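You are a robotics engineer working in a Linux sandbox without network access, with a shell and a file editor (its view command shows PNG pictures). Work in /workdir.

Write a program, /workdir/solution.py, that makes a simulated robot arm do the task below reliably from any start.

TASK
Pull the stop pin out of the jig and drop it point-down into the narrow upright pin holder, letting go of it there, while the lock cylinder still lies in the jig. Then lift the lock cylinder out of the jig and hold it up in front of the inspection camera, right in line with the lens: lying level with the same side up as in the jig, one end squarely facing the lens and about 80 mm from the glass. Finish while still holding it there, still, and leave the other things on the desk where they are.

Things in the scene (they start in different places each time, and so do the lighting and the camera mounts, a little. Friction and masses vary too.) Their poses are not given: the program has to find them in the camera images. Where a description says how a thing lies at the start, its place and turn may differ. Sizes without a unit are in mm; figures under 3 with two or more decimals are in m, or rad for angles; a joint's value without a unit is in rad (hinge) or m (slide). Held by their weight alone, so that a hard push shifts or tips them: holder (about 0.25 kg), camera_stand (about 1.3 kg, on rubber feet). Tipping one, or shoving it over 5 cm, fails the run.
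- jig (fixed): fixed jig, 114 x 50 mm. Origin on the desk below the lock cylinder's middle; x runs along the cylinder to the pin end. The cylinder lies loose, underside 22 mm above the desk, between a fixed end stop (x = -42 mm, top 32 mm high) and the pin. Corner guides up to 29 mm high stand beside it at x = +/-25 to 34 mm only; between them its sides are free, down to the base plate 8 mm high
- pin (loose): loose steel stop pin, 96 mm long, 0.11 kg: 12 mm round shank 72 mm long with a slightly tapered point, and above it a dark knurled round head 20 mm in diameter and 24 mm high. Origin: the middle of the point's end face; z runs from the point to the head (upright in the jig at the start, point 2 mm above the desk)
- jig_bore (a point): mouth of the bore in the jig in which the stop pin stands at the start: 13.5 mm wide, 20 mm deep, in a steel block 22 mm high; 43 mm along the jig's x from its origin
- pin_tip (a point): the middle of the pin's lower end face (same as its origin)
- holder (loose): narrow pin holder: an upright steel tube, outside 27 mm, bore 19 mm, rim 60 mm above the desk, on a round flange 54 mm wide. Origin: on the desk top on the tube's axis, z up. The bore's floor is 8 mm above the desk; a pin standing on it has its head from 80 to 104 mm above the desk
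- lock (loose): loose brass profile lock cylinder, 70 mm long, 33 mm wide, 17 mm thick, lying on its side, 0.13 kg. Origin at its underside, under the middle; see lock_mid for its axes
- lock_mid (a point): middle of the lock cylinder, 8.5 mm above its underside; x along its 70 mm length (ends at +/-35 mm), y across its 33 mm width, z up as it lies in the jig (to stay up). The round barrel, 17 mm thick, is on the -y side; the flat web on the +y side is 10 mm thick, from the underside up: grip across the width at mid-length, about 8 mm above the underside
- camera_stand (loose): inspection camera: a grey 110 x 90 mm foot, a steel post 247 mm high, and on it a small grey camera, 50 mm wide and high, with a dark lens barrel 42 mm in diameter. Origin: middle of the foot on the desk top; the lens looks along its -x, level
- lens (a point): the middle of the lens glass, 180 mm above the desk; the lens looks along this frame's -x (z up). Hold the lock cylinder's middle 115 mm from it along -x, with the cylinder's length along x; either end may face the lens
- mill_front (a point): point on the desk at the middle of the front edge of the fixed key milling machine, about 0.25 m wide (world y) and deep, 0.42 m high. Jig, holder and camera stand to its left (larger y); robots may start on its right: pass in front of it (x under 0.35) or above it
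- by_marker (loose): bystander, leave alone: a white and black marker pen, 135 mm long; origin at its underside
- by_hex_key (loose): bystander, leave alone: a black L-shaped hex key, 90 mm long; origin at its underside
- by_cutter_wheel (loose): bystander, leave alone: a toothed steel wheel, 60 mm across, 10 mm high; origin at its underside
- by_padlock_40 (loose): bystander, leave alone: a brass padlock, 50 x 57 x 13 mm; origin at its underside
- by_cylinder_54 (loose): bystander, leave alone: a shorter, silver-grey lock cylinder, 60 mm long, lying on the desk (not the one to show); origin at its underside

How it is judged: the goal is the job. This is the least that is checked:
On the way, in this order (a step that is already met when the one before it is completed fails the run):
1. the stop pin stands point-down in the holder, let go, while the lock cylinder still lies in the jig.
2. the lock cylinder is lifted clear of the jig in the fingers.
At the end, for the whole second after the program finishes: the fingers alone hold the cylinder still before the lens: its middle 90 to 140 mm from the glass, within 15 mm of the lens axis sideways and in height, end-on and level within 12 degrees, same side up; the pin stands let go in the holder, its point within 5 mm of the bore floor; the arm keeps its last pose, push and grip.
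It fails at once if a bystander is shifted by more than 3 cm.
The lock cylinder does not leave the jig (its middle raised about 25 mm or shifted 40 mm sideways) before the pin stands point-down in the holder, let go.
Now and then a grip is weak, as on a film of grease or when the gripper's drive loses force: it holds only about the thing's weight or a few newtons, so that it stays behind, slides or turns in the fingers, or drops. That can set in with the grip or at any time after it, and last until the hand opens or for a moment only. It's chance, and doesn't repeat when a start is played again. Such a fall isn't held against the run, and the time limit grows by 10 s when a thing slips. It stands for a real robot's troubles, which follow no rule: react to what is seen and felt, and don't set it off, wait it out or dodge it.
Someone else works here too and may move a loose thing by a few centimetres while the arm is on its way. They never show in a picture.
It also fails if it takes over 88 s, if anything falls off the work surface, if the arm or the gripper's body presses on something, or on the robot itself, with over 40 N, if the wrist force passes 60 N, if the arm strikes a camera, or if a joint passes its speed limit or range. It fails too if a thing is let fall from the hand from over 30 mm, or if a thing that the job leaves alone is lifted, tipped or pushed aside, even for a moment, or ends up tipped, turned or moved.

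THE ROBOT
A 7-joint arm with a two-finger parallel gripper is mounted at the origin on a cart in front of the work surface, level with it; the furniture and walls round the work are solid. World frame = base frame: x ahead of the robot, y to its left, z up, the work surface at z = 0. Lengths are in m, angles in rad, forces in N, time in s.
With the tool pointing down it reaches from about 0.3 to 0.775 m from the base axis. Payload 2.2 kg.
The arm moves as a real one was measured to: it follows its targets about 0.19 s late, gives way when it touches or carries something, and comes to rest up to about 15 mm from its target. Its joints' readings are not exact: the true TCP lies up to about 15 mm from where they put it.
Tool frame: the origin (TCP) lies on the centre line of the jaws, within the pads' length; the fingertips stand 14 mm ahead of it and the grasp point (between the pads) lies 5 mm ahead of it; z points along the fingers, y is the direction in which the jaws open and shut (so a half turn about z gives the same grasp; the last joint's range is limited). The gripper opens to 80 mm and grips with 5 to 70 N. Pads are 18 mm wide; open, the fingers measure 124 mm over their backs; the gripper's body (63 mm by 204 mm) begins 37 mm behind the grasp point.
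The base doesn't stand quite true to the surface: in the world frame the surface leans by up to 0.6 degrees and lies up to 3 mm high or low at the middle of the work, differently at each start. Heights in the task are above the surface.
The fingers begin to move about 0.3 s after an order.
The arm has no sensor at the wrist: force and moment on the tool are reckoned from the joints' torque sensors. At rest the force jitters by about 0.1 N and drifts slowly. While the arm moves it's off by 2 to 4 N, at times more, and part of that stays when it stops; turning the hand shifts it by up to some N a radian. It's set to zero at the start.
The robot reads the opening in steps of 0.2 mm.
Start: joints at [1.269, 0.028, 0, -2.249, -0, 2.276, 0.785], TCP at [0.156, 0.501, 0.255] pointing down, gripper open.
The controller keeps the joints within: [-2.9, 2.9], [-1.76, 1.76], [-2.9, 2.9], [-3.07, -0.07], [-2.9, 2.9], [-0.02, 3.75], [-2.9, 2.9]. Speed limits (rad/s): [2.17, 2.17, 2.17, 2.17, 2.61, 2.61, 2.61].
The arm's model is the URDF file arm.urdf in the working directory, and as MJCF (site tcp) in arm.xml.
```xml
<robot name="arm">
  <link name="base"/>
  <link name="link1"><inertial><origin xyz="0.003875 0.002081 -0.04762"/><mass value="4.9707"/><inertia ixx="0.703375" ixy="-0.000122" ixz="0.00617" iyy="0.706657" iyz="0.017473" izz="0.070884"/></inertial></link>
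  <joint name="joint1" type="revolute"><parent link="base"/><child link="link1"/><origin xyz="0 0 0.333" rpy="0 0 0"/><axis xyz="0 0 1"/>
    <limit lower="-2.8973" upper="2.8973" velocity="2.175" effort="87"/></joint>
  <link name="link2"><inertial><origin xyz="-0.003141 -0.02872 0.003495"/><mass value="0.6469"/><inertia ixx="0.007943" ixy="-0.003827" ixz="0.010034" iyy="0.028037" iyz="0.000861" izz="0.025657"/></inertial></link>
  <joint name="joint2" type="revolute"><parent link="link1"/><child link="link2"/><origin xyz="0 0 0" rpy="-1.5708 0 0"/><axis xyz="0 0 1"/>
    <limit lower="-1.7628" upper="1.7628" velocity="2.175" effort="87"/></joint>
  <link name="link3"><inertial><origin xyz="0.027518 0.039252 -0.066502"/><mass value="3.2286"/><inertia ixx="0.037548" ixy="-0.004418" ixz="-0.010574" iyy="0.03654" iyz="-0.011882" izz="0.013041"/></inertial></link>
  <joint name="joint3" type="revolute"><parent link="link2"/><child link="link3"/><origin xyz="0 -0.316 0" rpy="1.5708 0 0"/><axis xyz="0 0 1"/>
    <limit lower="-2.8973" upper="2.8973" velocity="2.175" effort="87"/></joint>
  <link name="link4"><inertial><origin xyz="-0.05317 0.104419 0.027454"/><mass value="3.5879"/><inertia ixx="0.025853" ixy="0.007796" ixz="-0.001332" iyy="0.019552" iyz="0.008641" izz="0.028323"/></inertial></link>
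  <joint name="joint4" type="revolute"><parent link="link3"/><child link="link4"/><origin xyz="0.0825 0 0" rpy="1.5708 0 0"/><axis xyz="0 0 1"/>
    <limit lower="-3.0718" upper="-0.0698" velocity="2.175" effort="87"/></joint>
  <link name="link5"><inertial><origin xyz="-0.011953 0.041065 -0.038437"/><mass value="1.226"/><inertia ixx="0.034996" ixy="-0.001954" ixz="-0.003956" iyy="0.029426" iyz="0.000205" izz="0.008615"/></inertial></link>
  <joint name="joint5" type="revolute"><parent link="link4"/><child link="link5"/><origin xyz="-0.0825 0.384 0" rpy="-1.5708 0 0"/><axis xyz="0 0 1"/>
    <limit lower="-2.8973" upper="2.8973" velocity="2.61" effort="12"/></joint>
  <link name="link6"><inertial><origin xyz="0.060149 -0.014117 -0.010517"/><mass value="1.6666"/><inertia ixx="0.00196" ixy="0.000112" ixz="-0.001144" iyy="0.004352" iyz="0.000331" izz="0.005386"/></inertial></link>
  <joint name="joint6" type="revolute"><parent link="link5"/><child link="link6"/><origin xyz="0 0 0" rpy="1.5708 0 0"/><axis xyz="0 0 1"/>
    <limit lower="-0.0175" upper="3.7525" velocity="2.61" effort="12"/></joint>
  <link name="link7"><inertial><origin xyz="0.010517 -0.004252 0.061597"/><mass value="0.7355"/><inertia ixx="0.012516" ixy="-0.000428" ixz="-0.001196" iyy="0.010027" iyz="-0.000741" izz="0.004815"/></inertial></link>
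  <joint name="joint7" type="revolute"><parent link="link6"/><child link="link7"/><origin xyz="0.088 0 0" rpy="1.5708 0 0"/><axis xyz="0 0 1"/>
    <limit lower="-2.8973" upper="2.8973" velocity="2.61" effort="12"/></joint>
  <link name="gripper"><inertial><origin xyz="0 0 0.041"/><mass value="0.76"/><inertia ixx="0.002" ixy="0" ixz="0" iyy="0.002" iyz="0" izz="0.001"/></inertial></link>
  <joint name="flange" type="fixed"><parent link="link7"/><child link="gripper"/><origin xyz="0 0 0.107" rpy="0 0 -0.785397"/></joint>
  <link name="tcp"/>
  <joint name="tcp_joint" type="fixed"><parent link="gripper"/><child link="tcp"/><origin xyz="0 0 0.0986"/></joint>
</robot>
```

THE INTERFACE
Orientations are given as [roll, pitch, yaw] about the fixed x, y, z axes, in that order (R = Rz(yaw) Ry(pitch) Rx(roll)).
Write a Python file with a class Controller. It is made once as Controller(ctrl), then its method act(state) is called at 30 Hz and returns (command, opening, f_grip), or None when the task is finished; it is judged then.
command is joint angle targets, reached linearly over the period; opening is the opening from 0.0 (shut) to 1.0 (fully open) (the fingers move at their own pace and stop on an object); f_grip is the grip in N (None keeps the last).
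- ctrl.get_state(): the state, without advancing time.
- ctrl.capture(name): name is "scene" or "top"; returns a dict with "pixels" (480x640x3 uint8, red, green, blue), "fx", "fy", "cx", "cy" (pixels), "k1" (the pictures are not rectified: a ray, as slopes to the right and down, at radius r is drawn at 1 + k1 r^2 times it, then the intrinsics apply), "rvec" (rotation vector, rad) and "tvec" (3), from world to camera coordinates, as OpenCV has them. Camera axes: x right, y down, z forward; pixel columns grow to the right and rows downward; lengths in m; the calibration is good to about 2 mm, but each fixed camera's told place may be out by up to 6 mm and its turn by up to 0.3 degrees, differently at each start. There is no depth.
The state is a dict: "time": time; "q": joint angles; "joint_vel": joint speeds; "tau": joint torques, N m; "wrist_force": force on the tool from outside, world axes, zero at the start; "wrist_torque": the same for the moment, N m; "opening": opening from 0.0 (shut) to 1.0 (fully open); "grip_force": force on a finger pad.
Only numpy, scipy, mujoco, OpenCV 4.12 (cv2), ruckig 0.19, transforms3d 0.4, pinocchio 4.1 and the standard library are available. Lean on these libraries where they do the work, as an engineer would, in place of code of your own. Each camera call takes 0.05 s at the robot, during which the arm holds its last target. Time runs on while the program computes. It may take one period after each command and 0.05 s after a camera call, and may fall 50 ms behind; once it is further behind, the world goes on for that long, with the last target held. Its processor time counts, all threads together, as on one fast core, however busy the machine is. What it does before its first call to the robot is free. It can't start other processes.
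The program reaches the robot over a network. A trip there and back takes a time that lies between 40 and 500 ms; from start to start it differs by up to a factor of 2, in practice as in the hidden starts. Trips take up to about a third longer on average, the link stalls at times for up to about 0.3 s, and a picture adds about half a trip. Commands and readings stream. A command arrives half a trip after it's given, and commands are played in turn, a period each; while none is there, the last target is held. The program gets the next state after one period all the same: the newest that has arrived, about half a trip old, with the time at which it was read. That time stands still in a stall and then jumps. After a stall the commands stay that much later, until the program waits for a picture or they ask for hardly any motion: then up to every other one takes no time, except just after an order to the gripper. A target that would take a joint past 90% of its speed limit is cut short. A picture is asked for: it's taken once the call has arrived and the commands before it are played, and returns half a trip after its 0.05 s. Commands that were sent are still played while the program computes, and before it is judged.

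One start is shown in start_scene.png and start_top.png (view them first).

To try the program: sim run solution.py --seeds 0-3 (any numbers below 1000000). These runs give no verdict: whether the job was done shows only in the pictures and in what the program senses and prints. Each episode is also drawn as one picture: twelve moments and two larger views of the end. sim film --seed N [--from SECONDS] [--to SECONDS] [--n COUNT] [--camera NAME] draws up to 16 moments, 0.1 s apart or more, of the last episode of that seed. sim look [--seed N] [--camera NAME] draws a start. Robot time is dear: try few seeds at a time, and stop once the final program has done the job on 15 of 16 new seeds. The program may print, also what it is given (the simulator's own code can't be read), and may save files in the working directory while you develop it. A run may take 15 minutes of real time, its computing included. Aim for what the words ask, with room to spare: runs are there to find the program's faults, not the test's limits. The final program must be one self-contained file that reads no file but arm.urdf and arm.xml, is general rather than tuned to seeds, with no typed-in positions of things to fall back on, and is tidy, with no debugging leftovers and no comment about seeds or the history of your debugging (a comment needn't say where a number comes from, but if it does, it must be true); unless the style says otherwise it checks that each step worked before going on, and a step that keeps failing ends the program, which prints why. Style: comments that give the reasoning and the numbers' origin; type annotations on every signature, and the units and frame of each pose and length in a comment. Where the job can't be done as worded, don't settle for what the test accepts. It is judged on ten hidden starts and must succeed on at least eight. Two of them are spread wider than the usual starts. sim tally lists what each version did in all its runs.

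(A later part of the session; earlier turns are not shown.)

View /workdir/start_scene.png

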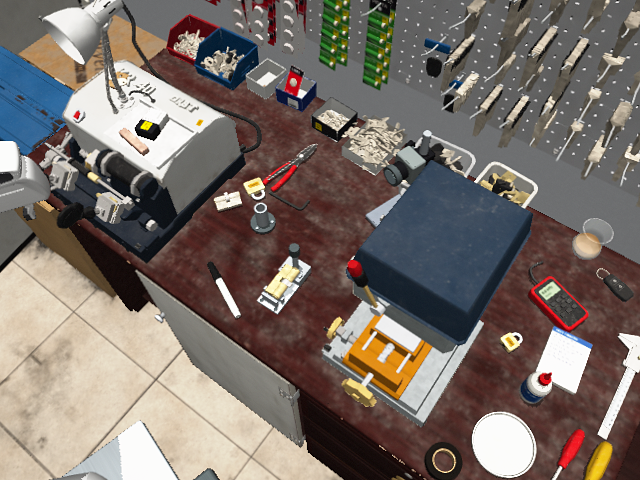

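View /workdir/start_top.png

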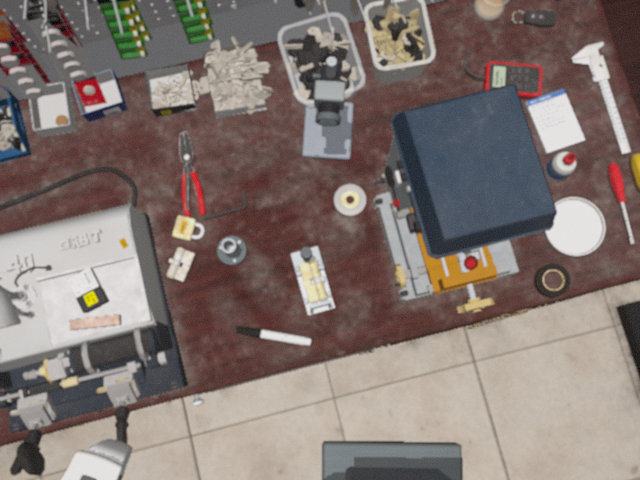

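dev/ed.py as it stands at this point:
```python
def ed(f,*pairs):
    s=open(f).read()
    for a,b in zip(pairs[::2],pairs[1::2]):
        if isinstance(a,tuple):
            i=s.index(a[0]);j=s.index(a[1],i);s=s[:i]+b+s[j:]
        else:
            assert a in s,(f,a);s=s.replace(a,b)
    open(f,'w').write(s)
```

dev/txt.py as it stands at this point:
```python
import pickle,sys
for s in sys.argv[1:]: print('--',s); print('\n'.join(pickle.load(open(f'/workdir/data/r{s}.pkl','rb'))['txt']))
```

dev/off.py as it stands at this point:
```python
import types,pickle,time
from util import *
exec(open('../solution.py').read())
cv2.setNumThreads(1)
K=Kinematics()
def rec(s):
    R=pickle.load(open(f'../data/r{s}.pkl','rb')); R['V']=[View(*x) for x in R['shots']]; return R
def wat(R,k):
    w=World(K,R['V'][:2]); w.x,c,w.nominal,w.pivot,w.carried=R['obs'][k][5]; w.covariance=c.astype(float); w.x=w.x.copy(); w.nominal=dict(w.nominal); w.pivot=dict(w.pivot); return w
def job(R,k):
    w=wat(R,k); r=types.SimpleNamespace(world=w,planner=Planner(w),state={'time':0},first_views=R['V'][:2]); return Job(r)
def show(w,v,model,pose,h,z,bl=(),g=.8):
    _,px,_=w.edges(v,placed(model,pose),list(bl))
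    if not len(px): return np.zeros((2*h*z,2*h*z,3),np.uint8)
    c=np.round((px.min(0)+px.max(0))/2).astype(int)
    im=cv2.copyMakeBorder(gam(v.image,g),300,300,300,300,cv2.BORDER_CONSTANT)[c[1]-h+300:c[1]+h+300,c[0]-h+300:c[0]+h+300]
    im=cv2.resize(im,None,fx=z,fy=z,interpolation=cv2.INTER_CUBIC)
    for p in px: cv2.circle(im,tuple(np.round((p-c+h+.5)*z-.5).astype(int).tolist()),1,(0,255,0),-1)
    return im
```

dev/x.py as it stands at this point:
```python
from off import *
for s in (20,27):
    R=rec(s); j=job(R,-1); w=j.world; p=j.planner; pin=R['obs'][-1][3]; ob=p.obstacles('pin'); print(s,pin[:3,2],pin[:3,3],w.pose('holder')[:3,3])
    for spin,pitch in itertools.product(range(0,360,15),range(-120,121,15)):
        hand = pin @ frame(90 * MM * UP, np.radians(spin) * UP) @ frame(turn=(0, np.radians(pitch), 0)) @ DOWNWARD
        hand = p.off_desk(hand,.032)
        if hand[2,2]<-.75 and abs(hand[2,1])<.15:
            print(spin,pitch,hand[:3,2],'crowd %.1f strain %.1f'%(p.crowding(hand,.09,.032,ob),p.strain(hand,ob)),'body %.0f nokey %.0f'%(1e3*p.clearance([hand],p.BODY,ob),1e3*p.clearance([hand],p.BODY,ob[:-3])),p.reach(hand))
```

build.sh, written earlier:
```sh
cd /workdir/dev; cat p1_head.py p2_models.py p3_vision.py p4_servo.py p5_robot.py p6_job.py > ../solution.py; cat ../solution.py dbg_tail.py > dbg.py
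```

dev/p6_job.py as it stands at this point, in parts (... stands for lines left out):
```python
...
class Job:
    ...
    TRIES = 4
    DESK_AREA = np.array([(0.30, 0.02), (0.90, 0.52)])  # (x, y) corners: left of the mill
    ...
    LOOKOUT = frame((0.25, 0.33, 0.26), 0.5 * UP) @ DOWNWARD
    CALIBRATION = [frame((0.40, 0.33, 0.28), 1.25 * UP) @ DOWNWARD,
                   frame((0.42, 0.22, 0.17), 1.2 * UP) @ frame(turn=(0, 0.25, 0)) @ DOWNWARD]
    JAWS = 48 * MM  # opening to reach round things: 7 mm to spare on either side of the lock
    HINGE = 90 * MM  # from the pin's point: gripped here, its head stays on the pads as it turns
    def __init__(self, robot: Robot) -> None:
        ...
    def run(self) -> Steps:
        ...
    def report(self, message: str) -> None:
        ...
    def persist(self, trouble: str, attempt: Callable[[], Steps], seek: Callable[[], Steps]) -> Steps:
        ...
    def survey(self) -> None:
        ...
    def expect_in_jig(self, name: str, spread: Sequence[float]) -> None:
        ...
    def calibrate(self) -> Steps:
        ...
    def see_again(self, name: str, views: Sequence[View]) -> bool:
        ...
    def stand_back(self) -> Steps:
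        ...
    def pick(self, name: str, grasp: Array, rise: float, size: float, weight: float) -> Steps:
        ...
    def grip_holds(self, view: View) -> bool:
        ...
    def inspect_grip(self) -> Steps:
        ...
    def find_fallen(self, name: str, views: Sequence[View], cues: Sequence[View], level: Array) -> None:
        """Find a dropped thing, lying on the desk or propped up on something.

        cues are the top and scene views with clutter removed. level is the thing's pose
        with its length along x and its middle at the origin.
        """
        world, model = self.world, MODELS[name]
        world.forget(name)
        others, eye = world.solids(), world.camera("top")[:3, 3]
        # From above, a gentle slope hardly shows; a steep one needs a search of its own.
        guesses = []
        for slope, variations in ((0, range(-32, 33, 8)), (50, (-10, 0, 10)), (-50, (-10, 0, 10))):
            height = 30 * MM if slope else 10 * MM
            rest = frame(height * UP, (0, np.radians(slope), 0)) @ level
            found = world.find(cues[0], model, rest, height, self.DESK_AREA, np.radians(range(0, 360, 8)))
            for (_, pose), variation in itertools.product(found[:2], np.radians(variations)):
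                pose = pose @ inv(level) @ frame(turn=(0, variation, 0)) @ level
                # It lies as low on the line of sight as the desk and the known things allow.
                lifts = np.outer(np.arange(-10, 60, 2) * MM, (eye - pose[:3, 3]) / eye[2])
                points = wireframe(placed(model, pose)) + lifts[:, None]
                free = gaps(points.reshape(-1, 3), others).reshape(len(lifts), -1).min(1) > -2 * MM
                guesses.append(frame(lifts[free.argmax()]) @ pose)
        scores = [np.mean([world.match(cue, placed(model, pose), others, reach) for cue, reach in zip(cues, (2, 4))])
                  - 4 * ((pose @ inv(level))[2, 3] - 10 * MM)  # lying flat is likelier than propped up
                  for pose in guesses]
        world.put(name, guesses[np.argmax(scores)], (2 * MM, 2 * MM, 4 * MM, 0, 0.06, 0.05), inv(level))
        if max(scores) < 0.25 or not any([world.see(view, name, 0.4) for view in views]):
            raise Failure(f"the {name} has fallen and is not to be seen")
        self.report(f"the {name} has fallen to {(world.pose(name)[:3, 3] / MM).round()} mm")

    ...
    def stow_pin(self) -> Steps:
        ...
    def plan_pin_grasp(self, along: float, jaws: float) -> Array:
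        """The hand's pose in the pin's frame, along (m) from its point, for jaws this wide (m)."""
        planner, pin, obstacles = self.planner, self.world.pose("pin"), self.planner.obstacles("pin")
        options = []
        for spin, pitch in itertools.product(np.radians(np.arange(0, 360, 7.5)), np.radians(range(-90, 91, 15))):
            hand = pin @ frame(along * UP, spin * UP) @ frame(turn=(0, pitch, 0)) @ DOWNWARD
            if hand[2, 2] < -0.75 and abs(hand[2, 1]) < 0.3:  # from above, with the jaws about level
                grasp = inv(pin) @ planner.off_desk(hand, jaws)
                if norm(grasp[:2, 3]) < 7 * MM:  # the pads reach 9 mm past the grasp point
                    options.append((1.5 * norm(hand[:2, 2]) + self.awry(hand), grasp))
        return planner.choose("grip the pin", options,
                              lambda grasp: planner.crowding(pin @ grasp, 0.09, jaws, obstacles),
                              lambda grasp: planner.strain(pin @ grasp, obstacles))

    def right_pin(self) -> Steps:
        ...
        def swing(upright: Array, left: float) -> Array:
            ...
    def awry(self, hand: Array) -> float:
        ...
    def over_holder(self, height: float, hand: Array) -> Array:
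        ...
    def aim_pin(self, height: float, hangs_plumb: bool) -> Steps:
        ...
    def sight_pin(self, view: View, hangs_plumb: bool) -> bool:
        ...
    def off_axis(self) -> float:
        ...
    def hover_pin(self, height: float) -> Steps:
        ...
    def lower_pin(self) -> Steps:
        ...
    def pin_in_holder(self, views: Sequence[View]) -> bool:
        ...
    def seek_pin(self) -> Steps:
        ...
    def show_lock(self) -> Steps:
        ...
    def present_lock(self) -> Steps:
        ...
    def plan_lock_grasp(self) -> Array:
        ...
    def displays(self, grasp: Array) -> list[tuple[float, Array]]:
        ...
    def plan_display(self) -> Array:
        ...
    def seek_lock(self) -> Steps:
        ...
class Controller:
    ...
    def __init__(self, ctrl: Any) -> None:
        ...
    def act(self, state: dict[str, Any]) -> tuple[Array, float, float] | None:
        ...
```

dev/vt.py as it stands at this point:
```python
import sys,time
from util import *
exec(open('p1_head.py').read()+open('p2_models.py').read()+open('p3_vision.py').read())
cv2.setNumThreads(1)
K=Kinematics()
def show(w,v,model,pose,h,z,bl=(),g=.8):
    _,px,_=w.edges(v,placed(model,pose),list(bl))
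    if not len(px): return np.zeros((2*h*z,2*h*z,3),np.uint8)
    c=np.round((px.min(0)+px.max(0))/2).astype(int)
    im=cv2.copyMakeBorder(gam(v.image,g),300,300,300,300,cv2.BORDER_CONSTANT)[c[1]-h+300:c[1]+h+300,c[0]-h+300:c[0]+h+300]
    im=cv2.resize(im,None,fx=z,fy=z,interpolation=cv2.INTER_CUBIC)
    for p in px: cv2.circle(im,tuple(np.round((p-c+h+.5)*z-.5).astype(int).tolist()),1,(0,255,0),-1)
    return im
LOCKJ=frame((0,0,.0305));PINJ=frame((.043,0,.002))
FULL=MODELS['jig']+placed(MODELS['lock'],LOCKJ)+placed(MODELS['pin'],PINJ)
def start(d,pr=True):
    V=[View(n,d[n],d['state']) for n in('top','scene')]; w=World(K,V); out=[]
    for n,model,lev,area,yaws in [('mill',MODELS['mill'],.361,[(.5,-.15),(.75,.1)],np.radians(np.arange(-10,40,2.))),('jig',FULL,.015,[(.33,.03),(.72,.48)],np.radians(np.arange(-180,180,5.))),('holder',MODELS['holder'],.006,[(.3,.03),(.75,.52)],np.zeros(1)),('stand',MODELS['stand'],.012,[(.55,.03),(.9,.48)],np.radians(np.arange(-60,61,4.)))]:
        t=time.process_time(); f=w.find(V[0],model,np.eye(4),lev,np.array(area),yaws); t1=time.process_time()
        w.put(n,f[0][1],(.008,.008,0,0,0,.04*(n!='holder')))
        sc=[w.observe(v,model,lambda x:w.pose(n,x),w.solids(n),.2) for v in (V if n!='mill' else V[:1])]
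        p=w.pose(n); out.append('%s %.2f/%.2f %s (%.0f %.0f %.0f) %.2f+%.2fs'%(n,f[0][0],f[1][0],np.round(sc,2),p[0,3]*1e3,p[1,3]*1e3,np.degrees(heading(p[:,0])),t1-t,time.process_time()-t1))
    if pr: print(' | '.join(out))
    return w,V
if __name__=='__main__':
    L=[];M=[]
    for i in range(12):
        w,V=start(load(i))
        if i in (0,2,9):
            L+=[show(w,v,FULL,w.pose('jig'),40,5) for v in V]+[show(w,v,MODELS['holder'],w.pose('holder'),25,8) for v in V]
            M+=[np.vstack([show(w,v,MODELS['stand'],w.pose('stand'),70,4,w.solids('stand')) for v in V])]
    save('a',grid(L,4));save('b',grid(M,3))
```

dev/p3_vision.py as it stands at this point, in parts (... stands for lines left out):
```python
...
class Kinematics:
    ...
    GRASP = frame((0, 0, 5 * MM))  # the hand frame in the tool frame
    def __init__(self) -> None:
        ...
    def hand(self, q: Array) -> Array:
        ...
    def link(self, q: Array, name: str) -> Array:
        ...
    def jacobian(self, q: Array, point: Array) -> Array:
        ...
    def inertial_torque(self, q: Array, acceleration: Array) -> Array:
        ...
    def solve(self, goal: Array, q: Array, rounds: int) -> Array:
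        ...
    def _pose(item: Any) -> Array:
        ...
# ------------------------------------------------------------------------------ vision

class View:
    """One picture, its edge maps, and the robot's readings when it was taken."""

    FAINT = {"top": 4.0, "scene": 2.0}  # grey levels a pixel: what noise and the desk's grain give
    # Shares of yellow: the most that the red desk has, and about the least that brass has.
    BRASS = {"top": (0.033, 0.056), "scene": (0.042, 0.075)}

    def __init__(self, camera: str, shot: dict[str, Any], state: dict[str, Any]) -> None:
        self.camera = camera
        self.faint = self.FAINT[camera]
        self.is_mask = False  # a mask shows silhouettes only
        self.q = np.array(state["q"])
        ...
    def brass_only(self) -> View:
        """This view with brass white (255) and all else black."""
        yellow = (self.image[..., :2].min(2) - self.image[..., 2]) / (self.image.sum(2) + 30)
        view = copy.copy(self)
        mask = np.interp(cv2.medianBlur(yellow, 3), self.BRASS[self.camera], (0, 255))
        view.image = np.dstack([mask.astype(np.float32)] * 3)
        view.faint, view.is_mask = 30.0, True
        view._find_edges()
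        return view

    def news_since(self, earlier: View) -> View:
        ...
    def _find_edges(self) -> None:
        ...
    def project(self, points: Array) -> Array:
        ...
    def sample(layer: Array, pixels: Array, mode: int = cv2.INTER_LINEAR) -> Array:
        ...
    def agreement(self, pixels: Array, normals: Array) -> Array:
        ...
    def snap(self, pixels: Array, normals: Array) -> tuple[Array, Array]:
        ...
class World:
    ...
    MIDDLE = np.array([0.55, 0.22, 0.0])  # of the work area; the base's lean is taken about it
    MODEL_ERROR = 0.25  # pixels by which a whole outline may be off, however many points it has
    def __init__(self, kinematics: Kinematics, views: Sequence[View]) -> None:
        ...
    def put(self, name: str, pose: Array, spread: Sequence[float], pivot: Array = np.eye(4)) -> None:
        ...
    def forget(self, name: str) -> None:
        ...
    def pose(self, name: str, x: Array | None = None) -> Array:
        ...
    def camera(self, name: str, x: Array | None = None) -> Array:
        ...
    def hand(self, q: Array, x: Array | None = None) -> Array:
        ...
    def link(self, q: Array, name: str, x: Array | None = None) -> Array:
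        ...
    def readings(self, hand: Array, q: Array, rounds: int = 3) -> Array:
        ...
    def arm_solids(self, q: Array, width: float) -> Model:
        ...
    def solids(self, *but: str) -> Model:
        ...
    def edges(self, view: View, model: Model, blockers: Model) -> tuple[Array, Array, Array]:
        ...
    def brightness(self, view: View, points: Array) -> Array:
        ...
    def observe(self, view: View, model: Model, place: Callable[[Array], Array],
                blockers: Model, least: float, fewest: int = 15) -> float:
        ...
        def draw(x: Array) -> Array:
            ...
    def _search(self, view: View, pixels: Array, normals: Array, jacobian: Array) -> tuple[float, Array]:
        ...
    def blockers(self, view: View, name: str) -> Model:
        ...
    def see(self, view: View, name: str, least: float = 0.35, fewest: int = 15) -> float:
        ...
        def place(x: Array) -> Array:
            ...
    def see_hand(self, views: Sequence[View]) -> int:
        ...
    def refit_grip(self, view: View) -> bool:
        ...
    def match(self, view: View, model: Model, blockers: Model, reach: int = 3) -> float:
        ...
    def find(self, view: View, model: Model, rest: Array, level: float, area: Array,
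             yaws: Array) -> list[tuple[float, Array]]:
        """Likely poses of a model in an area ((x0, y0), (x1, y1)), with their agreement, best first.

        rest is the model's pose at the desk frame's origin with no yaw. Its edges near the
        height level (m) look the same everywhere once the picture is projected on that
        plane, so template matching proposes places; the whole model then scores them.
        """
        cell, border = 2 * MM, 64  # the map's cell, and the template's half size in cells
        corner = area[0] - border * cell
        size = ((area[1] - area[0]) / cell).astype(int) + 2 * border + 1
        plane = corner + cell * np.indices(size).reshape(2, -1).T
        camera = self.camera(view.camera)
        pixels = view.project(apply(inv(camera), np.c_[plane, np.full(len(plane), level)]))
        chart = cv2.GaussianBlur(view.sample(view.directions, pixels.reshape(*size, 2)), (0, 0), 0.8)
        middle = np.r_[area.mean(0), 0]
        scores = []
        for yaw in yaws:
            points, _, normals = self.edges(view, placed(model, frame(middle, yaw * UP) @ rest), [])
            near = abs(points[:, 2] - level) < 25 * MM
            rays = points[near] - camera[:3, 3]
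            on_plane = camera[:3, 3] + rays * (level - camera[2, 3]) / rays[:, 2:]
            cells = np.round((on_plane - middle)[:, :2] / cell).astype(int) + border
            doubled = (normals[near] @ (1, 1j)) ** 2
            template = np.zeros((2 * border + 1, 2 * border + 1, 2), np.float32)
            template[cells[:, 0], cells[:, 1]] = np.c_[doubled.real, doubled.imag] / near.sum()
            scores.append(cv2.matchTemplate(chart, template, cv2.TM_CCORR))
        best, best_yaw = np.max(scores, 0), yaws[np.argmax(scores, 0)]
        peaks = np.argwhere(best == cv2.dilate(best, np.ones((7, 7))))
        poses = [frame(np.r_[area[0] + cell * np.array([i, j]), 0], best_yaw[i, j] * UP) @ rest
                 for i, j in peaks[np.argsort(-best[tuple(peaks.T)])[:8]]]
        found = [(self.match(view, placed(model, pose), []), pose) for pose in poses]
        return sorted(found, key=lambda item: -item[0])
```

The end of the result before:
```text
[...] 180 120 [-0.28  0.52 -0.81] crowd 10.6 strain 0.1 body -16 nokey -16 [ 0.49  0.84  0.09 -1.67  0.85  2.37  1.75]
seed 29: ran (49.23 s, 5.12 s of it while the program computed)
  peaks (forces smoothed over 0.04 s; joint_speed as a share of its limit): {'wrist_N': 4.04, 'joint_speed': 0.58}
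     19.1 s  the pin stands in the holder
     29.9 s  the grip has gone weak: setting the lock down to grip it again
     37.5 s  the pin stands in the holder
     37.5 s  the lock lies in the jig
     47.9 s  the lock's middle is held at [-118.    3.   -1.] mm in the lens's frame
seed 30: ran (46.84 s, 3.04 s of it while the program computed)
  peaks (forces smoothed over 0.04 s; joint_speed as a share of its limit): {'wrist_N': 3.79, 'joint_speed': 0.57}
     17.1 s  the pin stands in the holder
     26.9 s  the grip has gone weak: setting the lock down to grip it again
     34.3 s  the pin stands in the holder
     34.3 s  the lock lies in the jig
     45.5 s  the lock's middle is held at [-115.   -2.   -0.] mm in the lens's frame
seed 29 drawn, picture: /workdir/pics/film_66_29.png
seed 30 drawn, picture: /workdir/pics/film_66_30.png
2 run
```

```bash
cd /workdir/dev && python - <<'E'
from ed import ed
ed('p6_job.py',"np.radians(range(-90, 91, 15))):","np.radians(range(-120, 121, 15))):")
E
cat > inj2.py <<'E'

# dev only: corrupt the believed grip
_p2=Job.pick
def pick2(s,name,*a):
    r=yield from _p2(s,name,*a)
    if r and name=='lock':
        sg=1 if int(abs(REC['shots'][0][1]['tvec'][0])*1e7)%2 else -1
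        sg=SG; s.true=s.world.pose('lock'); s.world.put('lock',frame((sg*.004,0,-.003),(0,sg*.2,0))@s.true,np.zeros(6))
    return r
Job.pick=pick2
_pl=Job.present_lock
def pl(s):
    r=yield from _pl(s); d=difference(s.world.pose('lock'),s.true); print('belief error',d[:3]*1e3,np.degrees(d[3:])); return r
Job.present_lock=pl
E
sh goj.sh 31 "SG=1"; sh goj.sh 32 "SG=-1"; sed -i '/grip_holds/d' inj.py; sh goi.sh 33,34 "WHAT='lock';SPAN=(1.0,2.8)"; python txt.py 31 32 33 34| grep "refit\|pick\|^--\| lock "
```

```text
seed 31: ran (37.73 s, 4.62 s of it while the program computed)
  peaks (forces smoothed over 0.04 s; joint_speed as a share of its limit): {'wrist_N': 2.31, 'joint_speed': 0.6}; upsets: ['holder was moved 18 mm at 4.7 s']
     12.7 s  the holder has moved by 18 mm
     20.0 s  the pin stands in the holder
     30.1 s  taking a closer look at the lock in the fingers
     36.4 s  the lock's middle is held at [-117.    1.   -2.] mm in the lens's frame
    belief error [ 0.6  0.  -0.4] [-0.   1.  -0.5]
seed 31 drawn, picture: /workdir/pics/film_67_31.png
1 run
seed 32: ran (35.79 s, 4.19 s of it while the program computed)
  peaks (forces smoothed over 0.04 s; joint_speed as a share of its limit): {'wrist_N': 2.68, 'joint_speed': 0.57}
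     18.2 s  the pin stands in the holder
     29.8 s  taking a closer look at the lock in the fingers
     34.4 s  the lock's middle is held at [-115.   -1.    1.] mm in the lens's frame
    belief error [ 0.2  0.  -1.7] [0.  0.3 0. ]
seed 32 drawn, picture: /workdir/pics/film_68_32.png
1 run
seed 33: ran (50.26 s, 6.08 s of it while the program computed)
  peaks (forces smoothed over 0.04 s; joint_speed as a share of its limit): {'wrist_N': 7.2, 'joint_speed': 0.57}; upsets: ['holder was moved 18 mm at 5.0 s']
     13.5 s  the holder has moved by 18 mm
     20.0 s  the pin stands in the holder
    inject lock 28.4 [464.2 185.  172.6]
     29.4 s  the lock slipped from the fingers
     33.9 s  the pin stands in the holder
     33.9 s  the lock has fallen to [535. 245.   8.] mm
     43.3 s  poor grip on the lock: 27.0 mm, 49 N
     47.2 s  the pin stands in the holder
    Giving up: the lock has fallen and is not to be seen
seed 34: ran (35.15 s, 4.36 s of it while the program computed)
  peaks (forces smoothed over 0.04 s; joint_speed as a share of its limit): {'wrist_N': 2.44, 'joint_speed': 0.59}
     17.6 s  the pin stands in the holder
    inject lock 25.4 [471.9 231.1 135.1]
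     26.4 s  the lock slipped from the fingers
     32.0 s  the pin stands in the holder
    Giving up: the lock has fallen and is not to be seen
seed 33 drawn, picture: /workdir/pics/film_70_33.png
seed 34 drawn, picture: /workdir/pics/film_70_34.png
2 run
-- 31
  5.7 pick pin [ 0.  0. 83.] rpy [ 0.   0.  57.6] clear 44.0 [ 0.3  0.4 -0.  -2.3 -0.   2.7  0.1]
  9.7 picked True width 17.7 49.452161863446236 [0.7 0.  1. ]
 20.1 pick lock [0. 0. 0.] rpy [-22.    0.   20.1] clear 26.6 [ 0.5  0.5 -0.1 -2.3 -0.8  2.6  1.6]
 26.4 picked True width 31.4 49.97024753607537 [-0.4  0.   0.5]
 29.8 #18 scene lock 0.79 n=37 ok [606.  143.4 177.9] d [-3.9  0.7 -2.1] [-2.4 11.6 -0.6]
 30.1 ** taking a closer look at the lock in the fingers
 32.3 #19 scene lock 0.72 n=61 ok [579.8 142.8 178.6] d [ 0.2 -0.2  0.2] [ 0.6  1.1 -0.6]
   refit True [-3.9  0.1  1.8] [ -0.1 -10.5  -0.5]
-- 32
  5.9 pick pin [-0.  0. 83.] rpy [ 0.  0. 53.] clear 63.1 [ 0.4  0.5 -0.  -2.   0.   2.5  0.3]
 10.3 picked True width 17.9 49.46596920490265 [0.8 0.  0.5]
 18.3 pick lock [10. -0. -2.] rpy [-7.9 27.8  4.3] clear 11.7 [ 0.4  0.8 -0.  -1.6  0.   1.9  1.1]
 25.7 picked True width 31.6 49.86600133825789 [ 1.1 -0.   2.3]
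 29.5 #17 scene lock 0.73 n=45 ok [596.1 277.4 175.4] d [ 2.8 -1.4 -4.5] [ -2.2 -12.    0. ]
 29.8 ** taking a closer look at the lock in the fingers
 32.1 #18 scene lock 0.68 n=56 ok [588.  235.9 173.4] d [-0.3  0.1 -0.1] [-0.  -0.1  0.1]
   refit True [4.8 0.  0.1] [ 0.  11.6  0. ]
-- 33
  5.8 pick pin [ 0. -0. 83.] rpy [ 0.  0. 68.] clear 10.9 [ 0.3  0.5 -0.  -2.1 -0.   2.6 -0.1]
 10.3 picked True width 17.7 49.75976273417473 [-0.   0.   0.8]
 20.2 pick lock [ 0. -0. -2.] rpy [ -7.    0.  -14.5] clear 35.7 [ 0.3  0.5 -0.  -2.2 -0.2  2.6  1.5]
 25.6 picked True width 31.6 49.95502753138169 [-0.8  0.   1.3]
 29.4 ** the lock slipped from the fingers
 33.9 #18 scene lock 0.00 n=76 NO [514.6 162.9  30.5] d [0. 0. 0.] [0. 0. 0.]
 33.8 #17 top lock 0.41 n=89 ok [534.8 244.8   8.1] d [0.5 0.7 0.1] [ 0.6 -0.2  1.7]
 33.9 #18 scene lock 0.26 n=99 NO [534.8 244.8   8.1] d [0. 0. 0.] [0. 0. 0.]
 33.9 ** the lock has fallen to [535. 245.   8.] mm
 35.8 pick lock [ 0.1 -0.   8.3] rpy [-7.  -0.7 69.7] clear 41.1 [ 0.5  0.6 -0.  -2.1 -0.2  2.8  0.2]
 43.9 picked False width 46.4 0.0 [534.8 244.8  16.4]
 47.2 #23 scene lock 0.00 n=76 NO [514.5 162.9  30.5] d [0. 0. 0.] [0. 0. 0.]
 47.0 #22 top lock 0.39 n=89 NO [542.3 242.1   8. ] d [0. 0. 0.] [0. 0. 0.]
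 47.2 #23 scene lock 0.25 n=99 NO [542.3 242.1   8. ] d [0. 0. 0.] [0. 0. 0.]
-- 34
  5.7 pick pin [ 0.  0. 83.] rpy [ 0.   0.  68.7] clear 83.0 [ 0.4  0.4 -0.  -2.2 -0.   2.6  0. ]
  9.5 picked True width 17.7 49.847709238529205 [-0.2  0.   1. ]
 17.7 pick lock [-0.  0.  0.] rpy [-15.    0.    8.7] clear 20.5 [ 0.6  0.5 -0.  -2.2 -0.5  2.6  1.6]
 23.1 picked True width 31.7 49.87119370514165 [-1.   0.   0.7]
 26.4 ** the lock slipped from the fingers
 32.0 #17 scene lock 0.00 n=64 NO [452.8 233.7  30.5] d [0. 0. 0.] [0. 0. 0.]
```

```bash
cd /workdir/dev && cat > x.py <<'E'
from off import *
L=[]
for s,ii in ((33,(17,18)),(34,(16,17))):
    R=rec(s)
    L+=[gam(crop(R['shots'][i][1],(.51,.22,0),90,4),.8) for i in ii]
save('a',grid(L,2))
E
python x.py
```

View /workdir/dev/a.png

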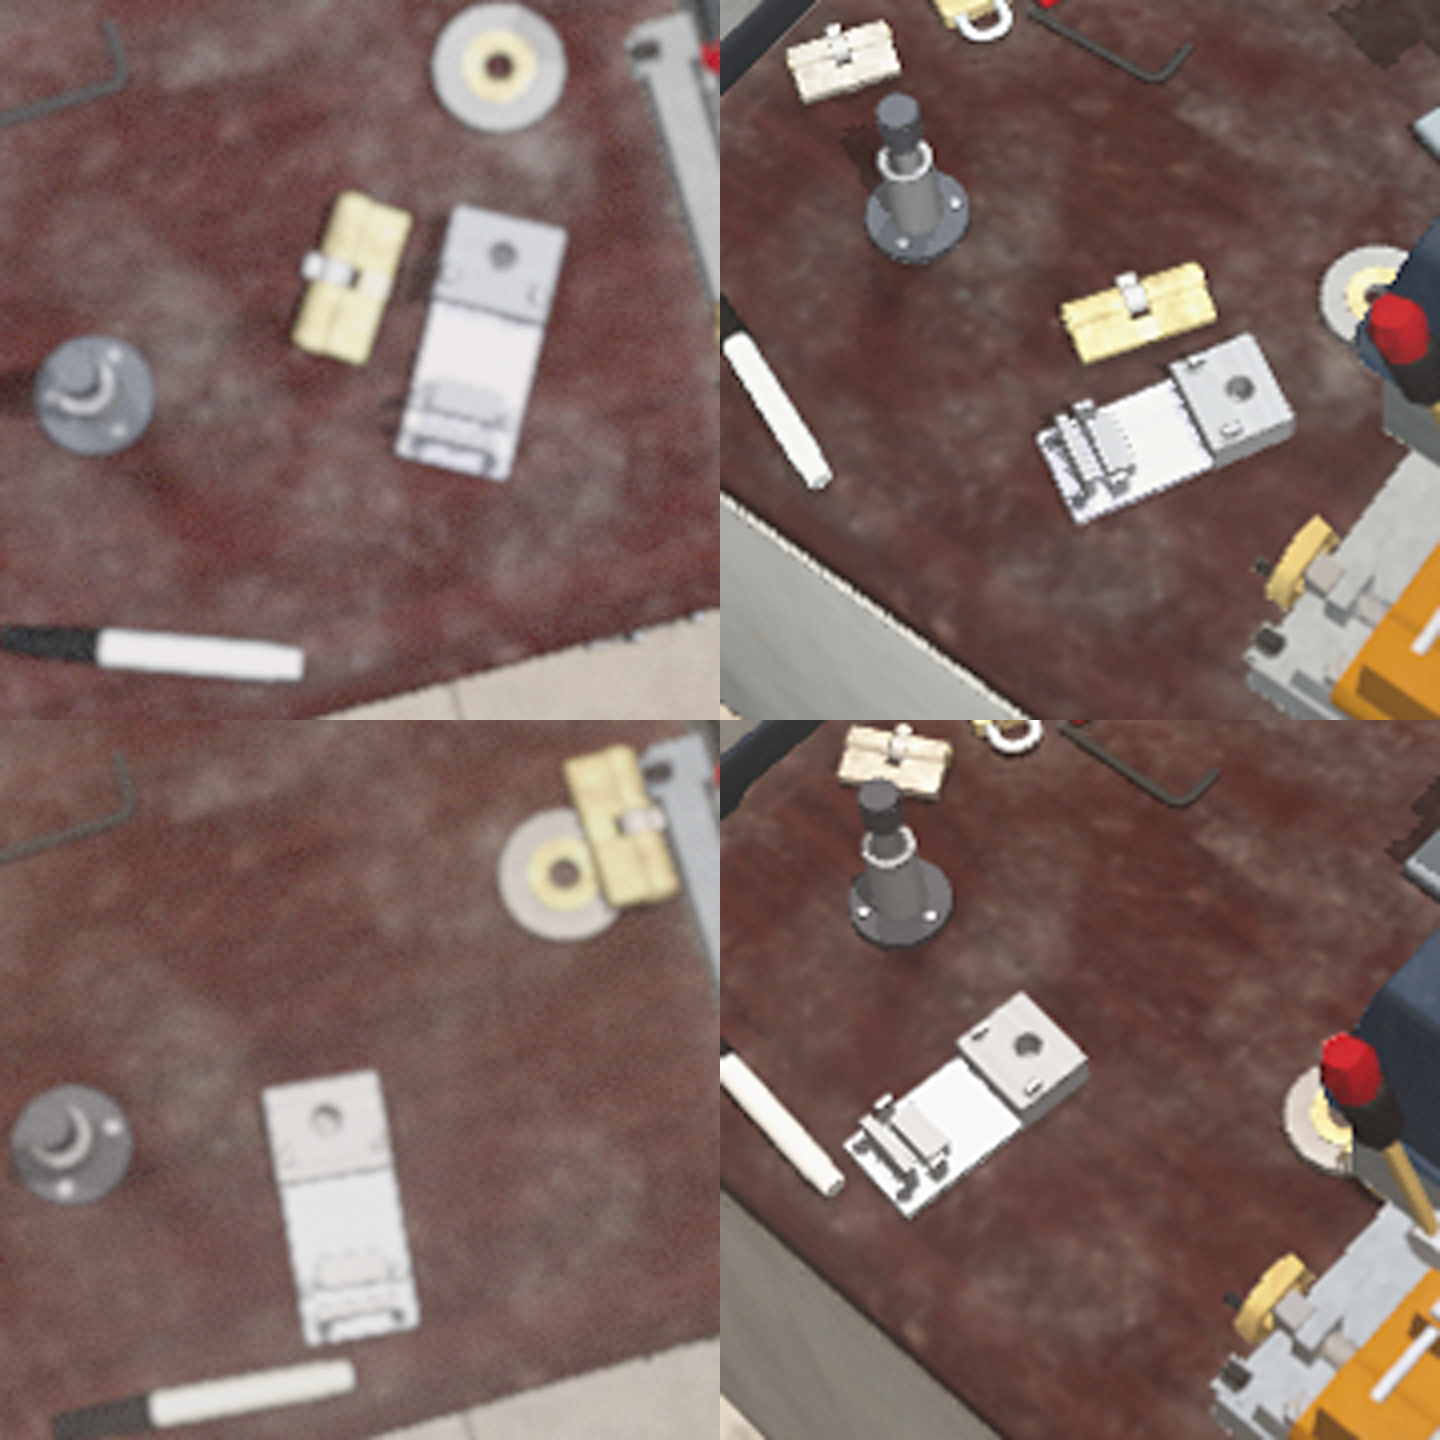

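```bash
cd /workdir/dev && cat > x.py <<'E'
from off import *
L=[]
for s,i in ((33,17),(34,16),(23,17)):
    R=rec(s); k=next(k for k,o in enumerate(R['obs']) if o[0]==i); j=job(R,k); w=j.world
    cues=[v.brass_only().news_since(f.brass_only()) for v,f in zip(R['V'][i:i+2],R['V'][:2])]
    f=w.find(cues[0],MODELS['lock'],frame(.01*UP),.01,j.DESK_AREA,np.radians(range(0,360,8)))
    print(s,[(round(a,2),p[:2,3]*1e3,round(np.degrees(heading(p[:,0])))) for a,p in f[:4]])
    L+=[cues[0].image[100:340,150:470].astype(np.uint8),np.dstack([norm(cues[0].directions,axis=2)*255]*3)[100:340,150:470].astype(np.uint8)]
save('a',cv2.resize(grid(L,2),None,fx=2,fy=2))
E
python x.py
```

View /workdir/dev/a.png

```text
33 [(0.42, array([534., 244.]), -112), (0.37, array([576., 228.]), -112), (0.34, array([548., 222.]), -16), (0.29, array([522., 214.]), -112)]
34 [(0.41, array([630., 102.]), -160), (0.31, array([636.,  68.]), 16), (0.31, array([654.,  92.]), -72), (0.27, array([666., 116.]), 24)]
23 [(0.41, array([620.,  66.]), 16), (0.4, array([606.,  98.]), 16), (0.31, array([592.,  80.]), -72), (0.27, array([634.,  92.]), -80)]
```

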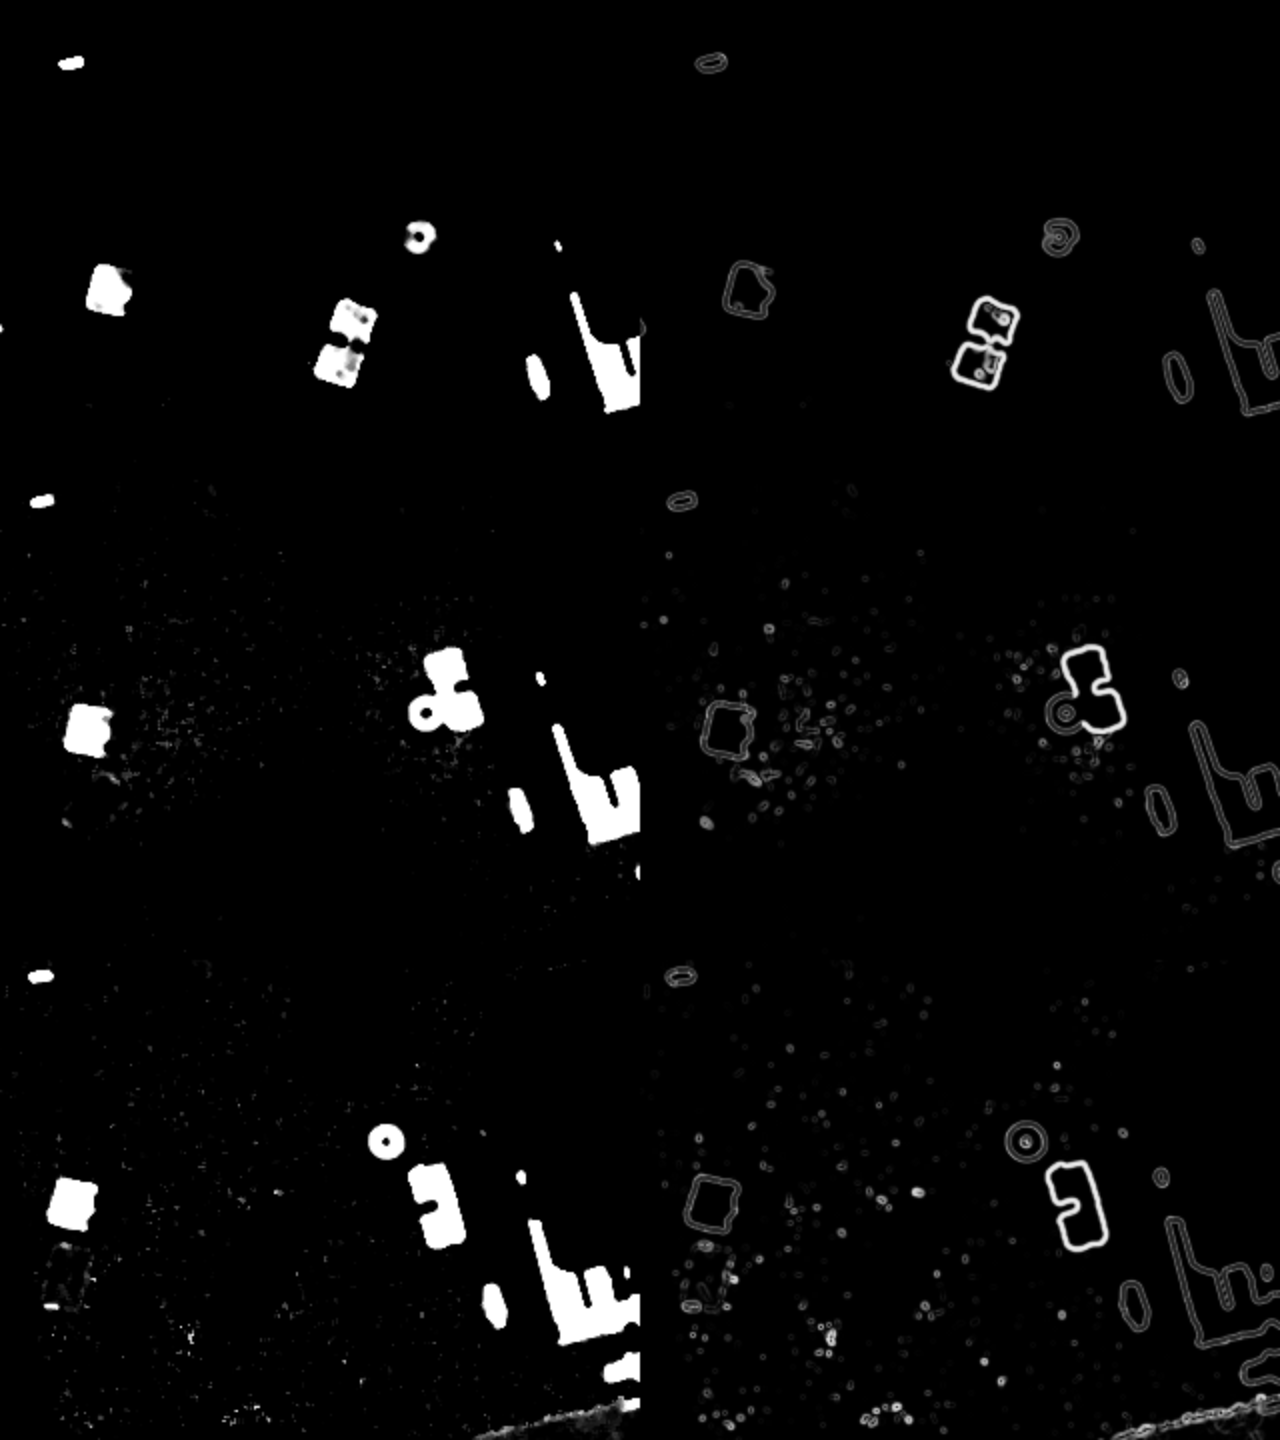

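```bash
cd /workdir/dev && python - <<'E'
from ed import ed
ed('p3_vision.py','''        yellow = (self.image[..., :2].min(2) - self.image[..., 2]) / (self.image.sum(2) + 30)
''','''        light = self.image.sum(2) + 30
        if self.camera == "top":  # it is blurred, which would spread the share over the dark desk
            light = cv2.dilate(light, np.ones((5, 5)))
        yellow = (self.image[..., :2].min(2) - self.image[..., 2]) / light
''',"(0.033, 0.056)","(0.028, 0.052)")
ed('p6_job.py',('        scores = [np.mean([world.match(cue','        world.put(name, guesses'),
'''        scores = []
        for pose in guesses:
            matches = [world.match(cue, placed(model, pose), others, reach) for cue, reach in zip(cues, (2, 4))]
            # A view in which it would be hidden counts as a poor match; lying flat is likelier than propped up.
            scores.append(np.mean([m or 0.25 for m in matches]) - 4 * ((pose @ inv(level))[2, 3] - 10 * MM))
''',"if max(scores) < 0.25 or","if max(scores) < 0.28 or")
E
sh build.sh; python x.py; cat > t5.py <<'E'
from off import *
L=[]
def drive(g):
    try:
        while 1: next(g)
    except StopIteration as e: return e.value
for s,i,nm in ((20,9,'pin'),(21,8,'pin'),(26,8,'pin'),(28,9,'pin'),(23,17,0),(24,19,0),(24,29,0),(25,18,0),(33,17,0),(34,16,0),(12,0,0),(24,0,0),(78,0,0),(62,0,0),(7,0,0)):
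    R=rec(s); k=next(k for k,o in enumerate(R['obs']) if o[0]==i) if i else 13; j=job(R,k); w=j.world
    def sb():
        return R['V'][i:i+2]; yield
    j.stand_back=sb; nm=nm or 'lock'; print('--',s); t=time.process_time()
    if not i: j.pin_in_holder=lambda v:True; j.expect_in_jig('lock',np.zeros(6))
    try:
        r=drive(getattr(j,'seek_'+nm)()); print(r,'%.1fs'%(time.process_time()-t))
        if i: g=j.plan_pin_grasp(.09,.032) if nm=='pin' else j.plan_lock_grasp(); h=w.pose(nm)@g; p=j.planner; print(g[:3,3]*1e3,h[:3,2],p.clearance([h],p.BODY,p.obstacles(nm)),'%.1fs'%(time.process_time()-t))
    except Failure as e: print('FAIL',e)
    L+=[show(w,v,MODELS[nm],w.pose(nm),40,3) for v in R['V'][i:i+2]]
save('a',grid(L,6))
E
python t5.py
```

View /workdir/dev/a.png

```text
33 [(0.61, array([548., 222.]), 160), (0.38, array([576., 230.]), -112), (0.38, array([536., 244.]), -112), (0.33, array([588., 206.]), -24)]
34 [(0.6, array([630., 102.]), 16), (0.34, array([654.,  90.]), -72), (0.31, array([640.,  70.]), 16), (0.31, array([666., 116.]), 24)]
23 [(0.6, array([610., 100.]), 16), (0.41, array([618.,  66.]), 16), (0.33, array([594.,  78.]), -72), (0.3, array([584., 110.]), -72)]
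-- 20
  0.0 s  the pin has fallen to [506. 345.   3.] mm
False 2.7s
[-6.13  0.04 90.67] [-0.17  0.58 -0.8 ] 0.00937572132459915 3.2s
-- 21
  0.0 s  the pin has fallen to [587. 199.   7.] mm
False 2.7s
[-6.03  0.   90.06] [ 0.15  0.22 -0.96] -0.007064076614602295 2.9s
-- 26
  0.0 s  the pin has fallen to [512. 227.   7.] mm
False 2.7s
[-6.36 -0.   90.04] [ 0.07  0.25 -0.96] 0.008331386289223277 2.9s
-- 28
  0.0 s  the pin has fallen to [506. 349.   6.] mm
False 2.5s
[-4.89 -0.   90.07] [ 0.   -0.01 -1.  ] 0.011929794456599196 2.6s
-- 23
  0.0 s  the pin stands in the holder
  0.0 s  the lock has fallen to [608. 100.  14.] mm
FAIL the lock cylinder has landed upside down
-- 24
  0.0 s  the pin stands in the holder
  0.0 s  the lock has fallen to [561. 180.  10.] mm
False 3.0s
[-10.09   0.     6.8 ] [-0.11 -0.05 -0.99] 0.030654037148301512 3.5s
-- 24
  0.0 s  the pin stands in the holder
  0.0 s  the lock has fallen to [556. 176.   8.] mm
False 3.1s
[-0.28  0.01 18.51] [-0.2  -0.39 -0.9 ] 0.02021654943371036 3.8s
-- 25
  0.0 s  the pin stands in the holder
  0.0 s  the lock has fallen to [523. 154.   9.] mm
FAIL the lock cylinder has landed upside down
-- 33
  0.0 s  the pin stands in the holder
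  0.0 s  the lock has fallen to [548. 221.   9.] mm
False 3.2s
[0.23 0.   7.2 ] [-0.01 -0.12 -0.99] 0.03015690272962985 3.4s
-- 34
  0.0 s  the pin stands in the holder
  0.0 s  the lock has fallen to [656.  88.   0.] mm
False 3.2s
[-17.16  -0.01  25.74] [-0.19 -0.48 -0.85] -0.00030272499043031836 4.4s
-- 12
  0.0 s  the lock lies in the jig
False 0.1s
-- 24
  0.0 s  the lock lies in the jig
False 0.1s
-- 78
  0.0 s  the lock lies in the jig
False 0.1s
-- 62
  0.0 s  the lock lies in the jig
False 0.1s
-- 7
  0.0 s  the lock lies in the jig
False 0.1s
```

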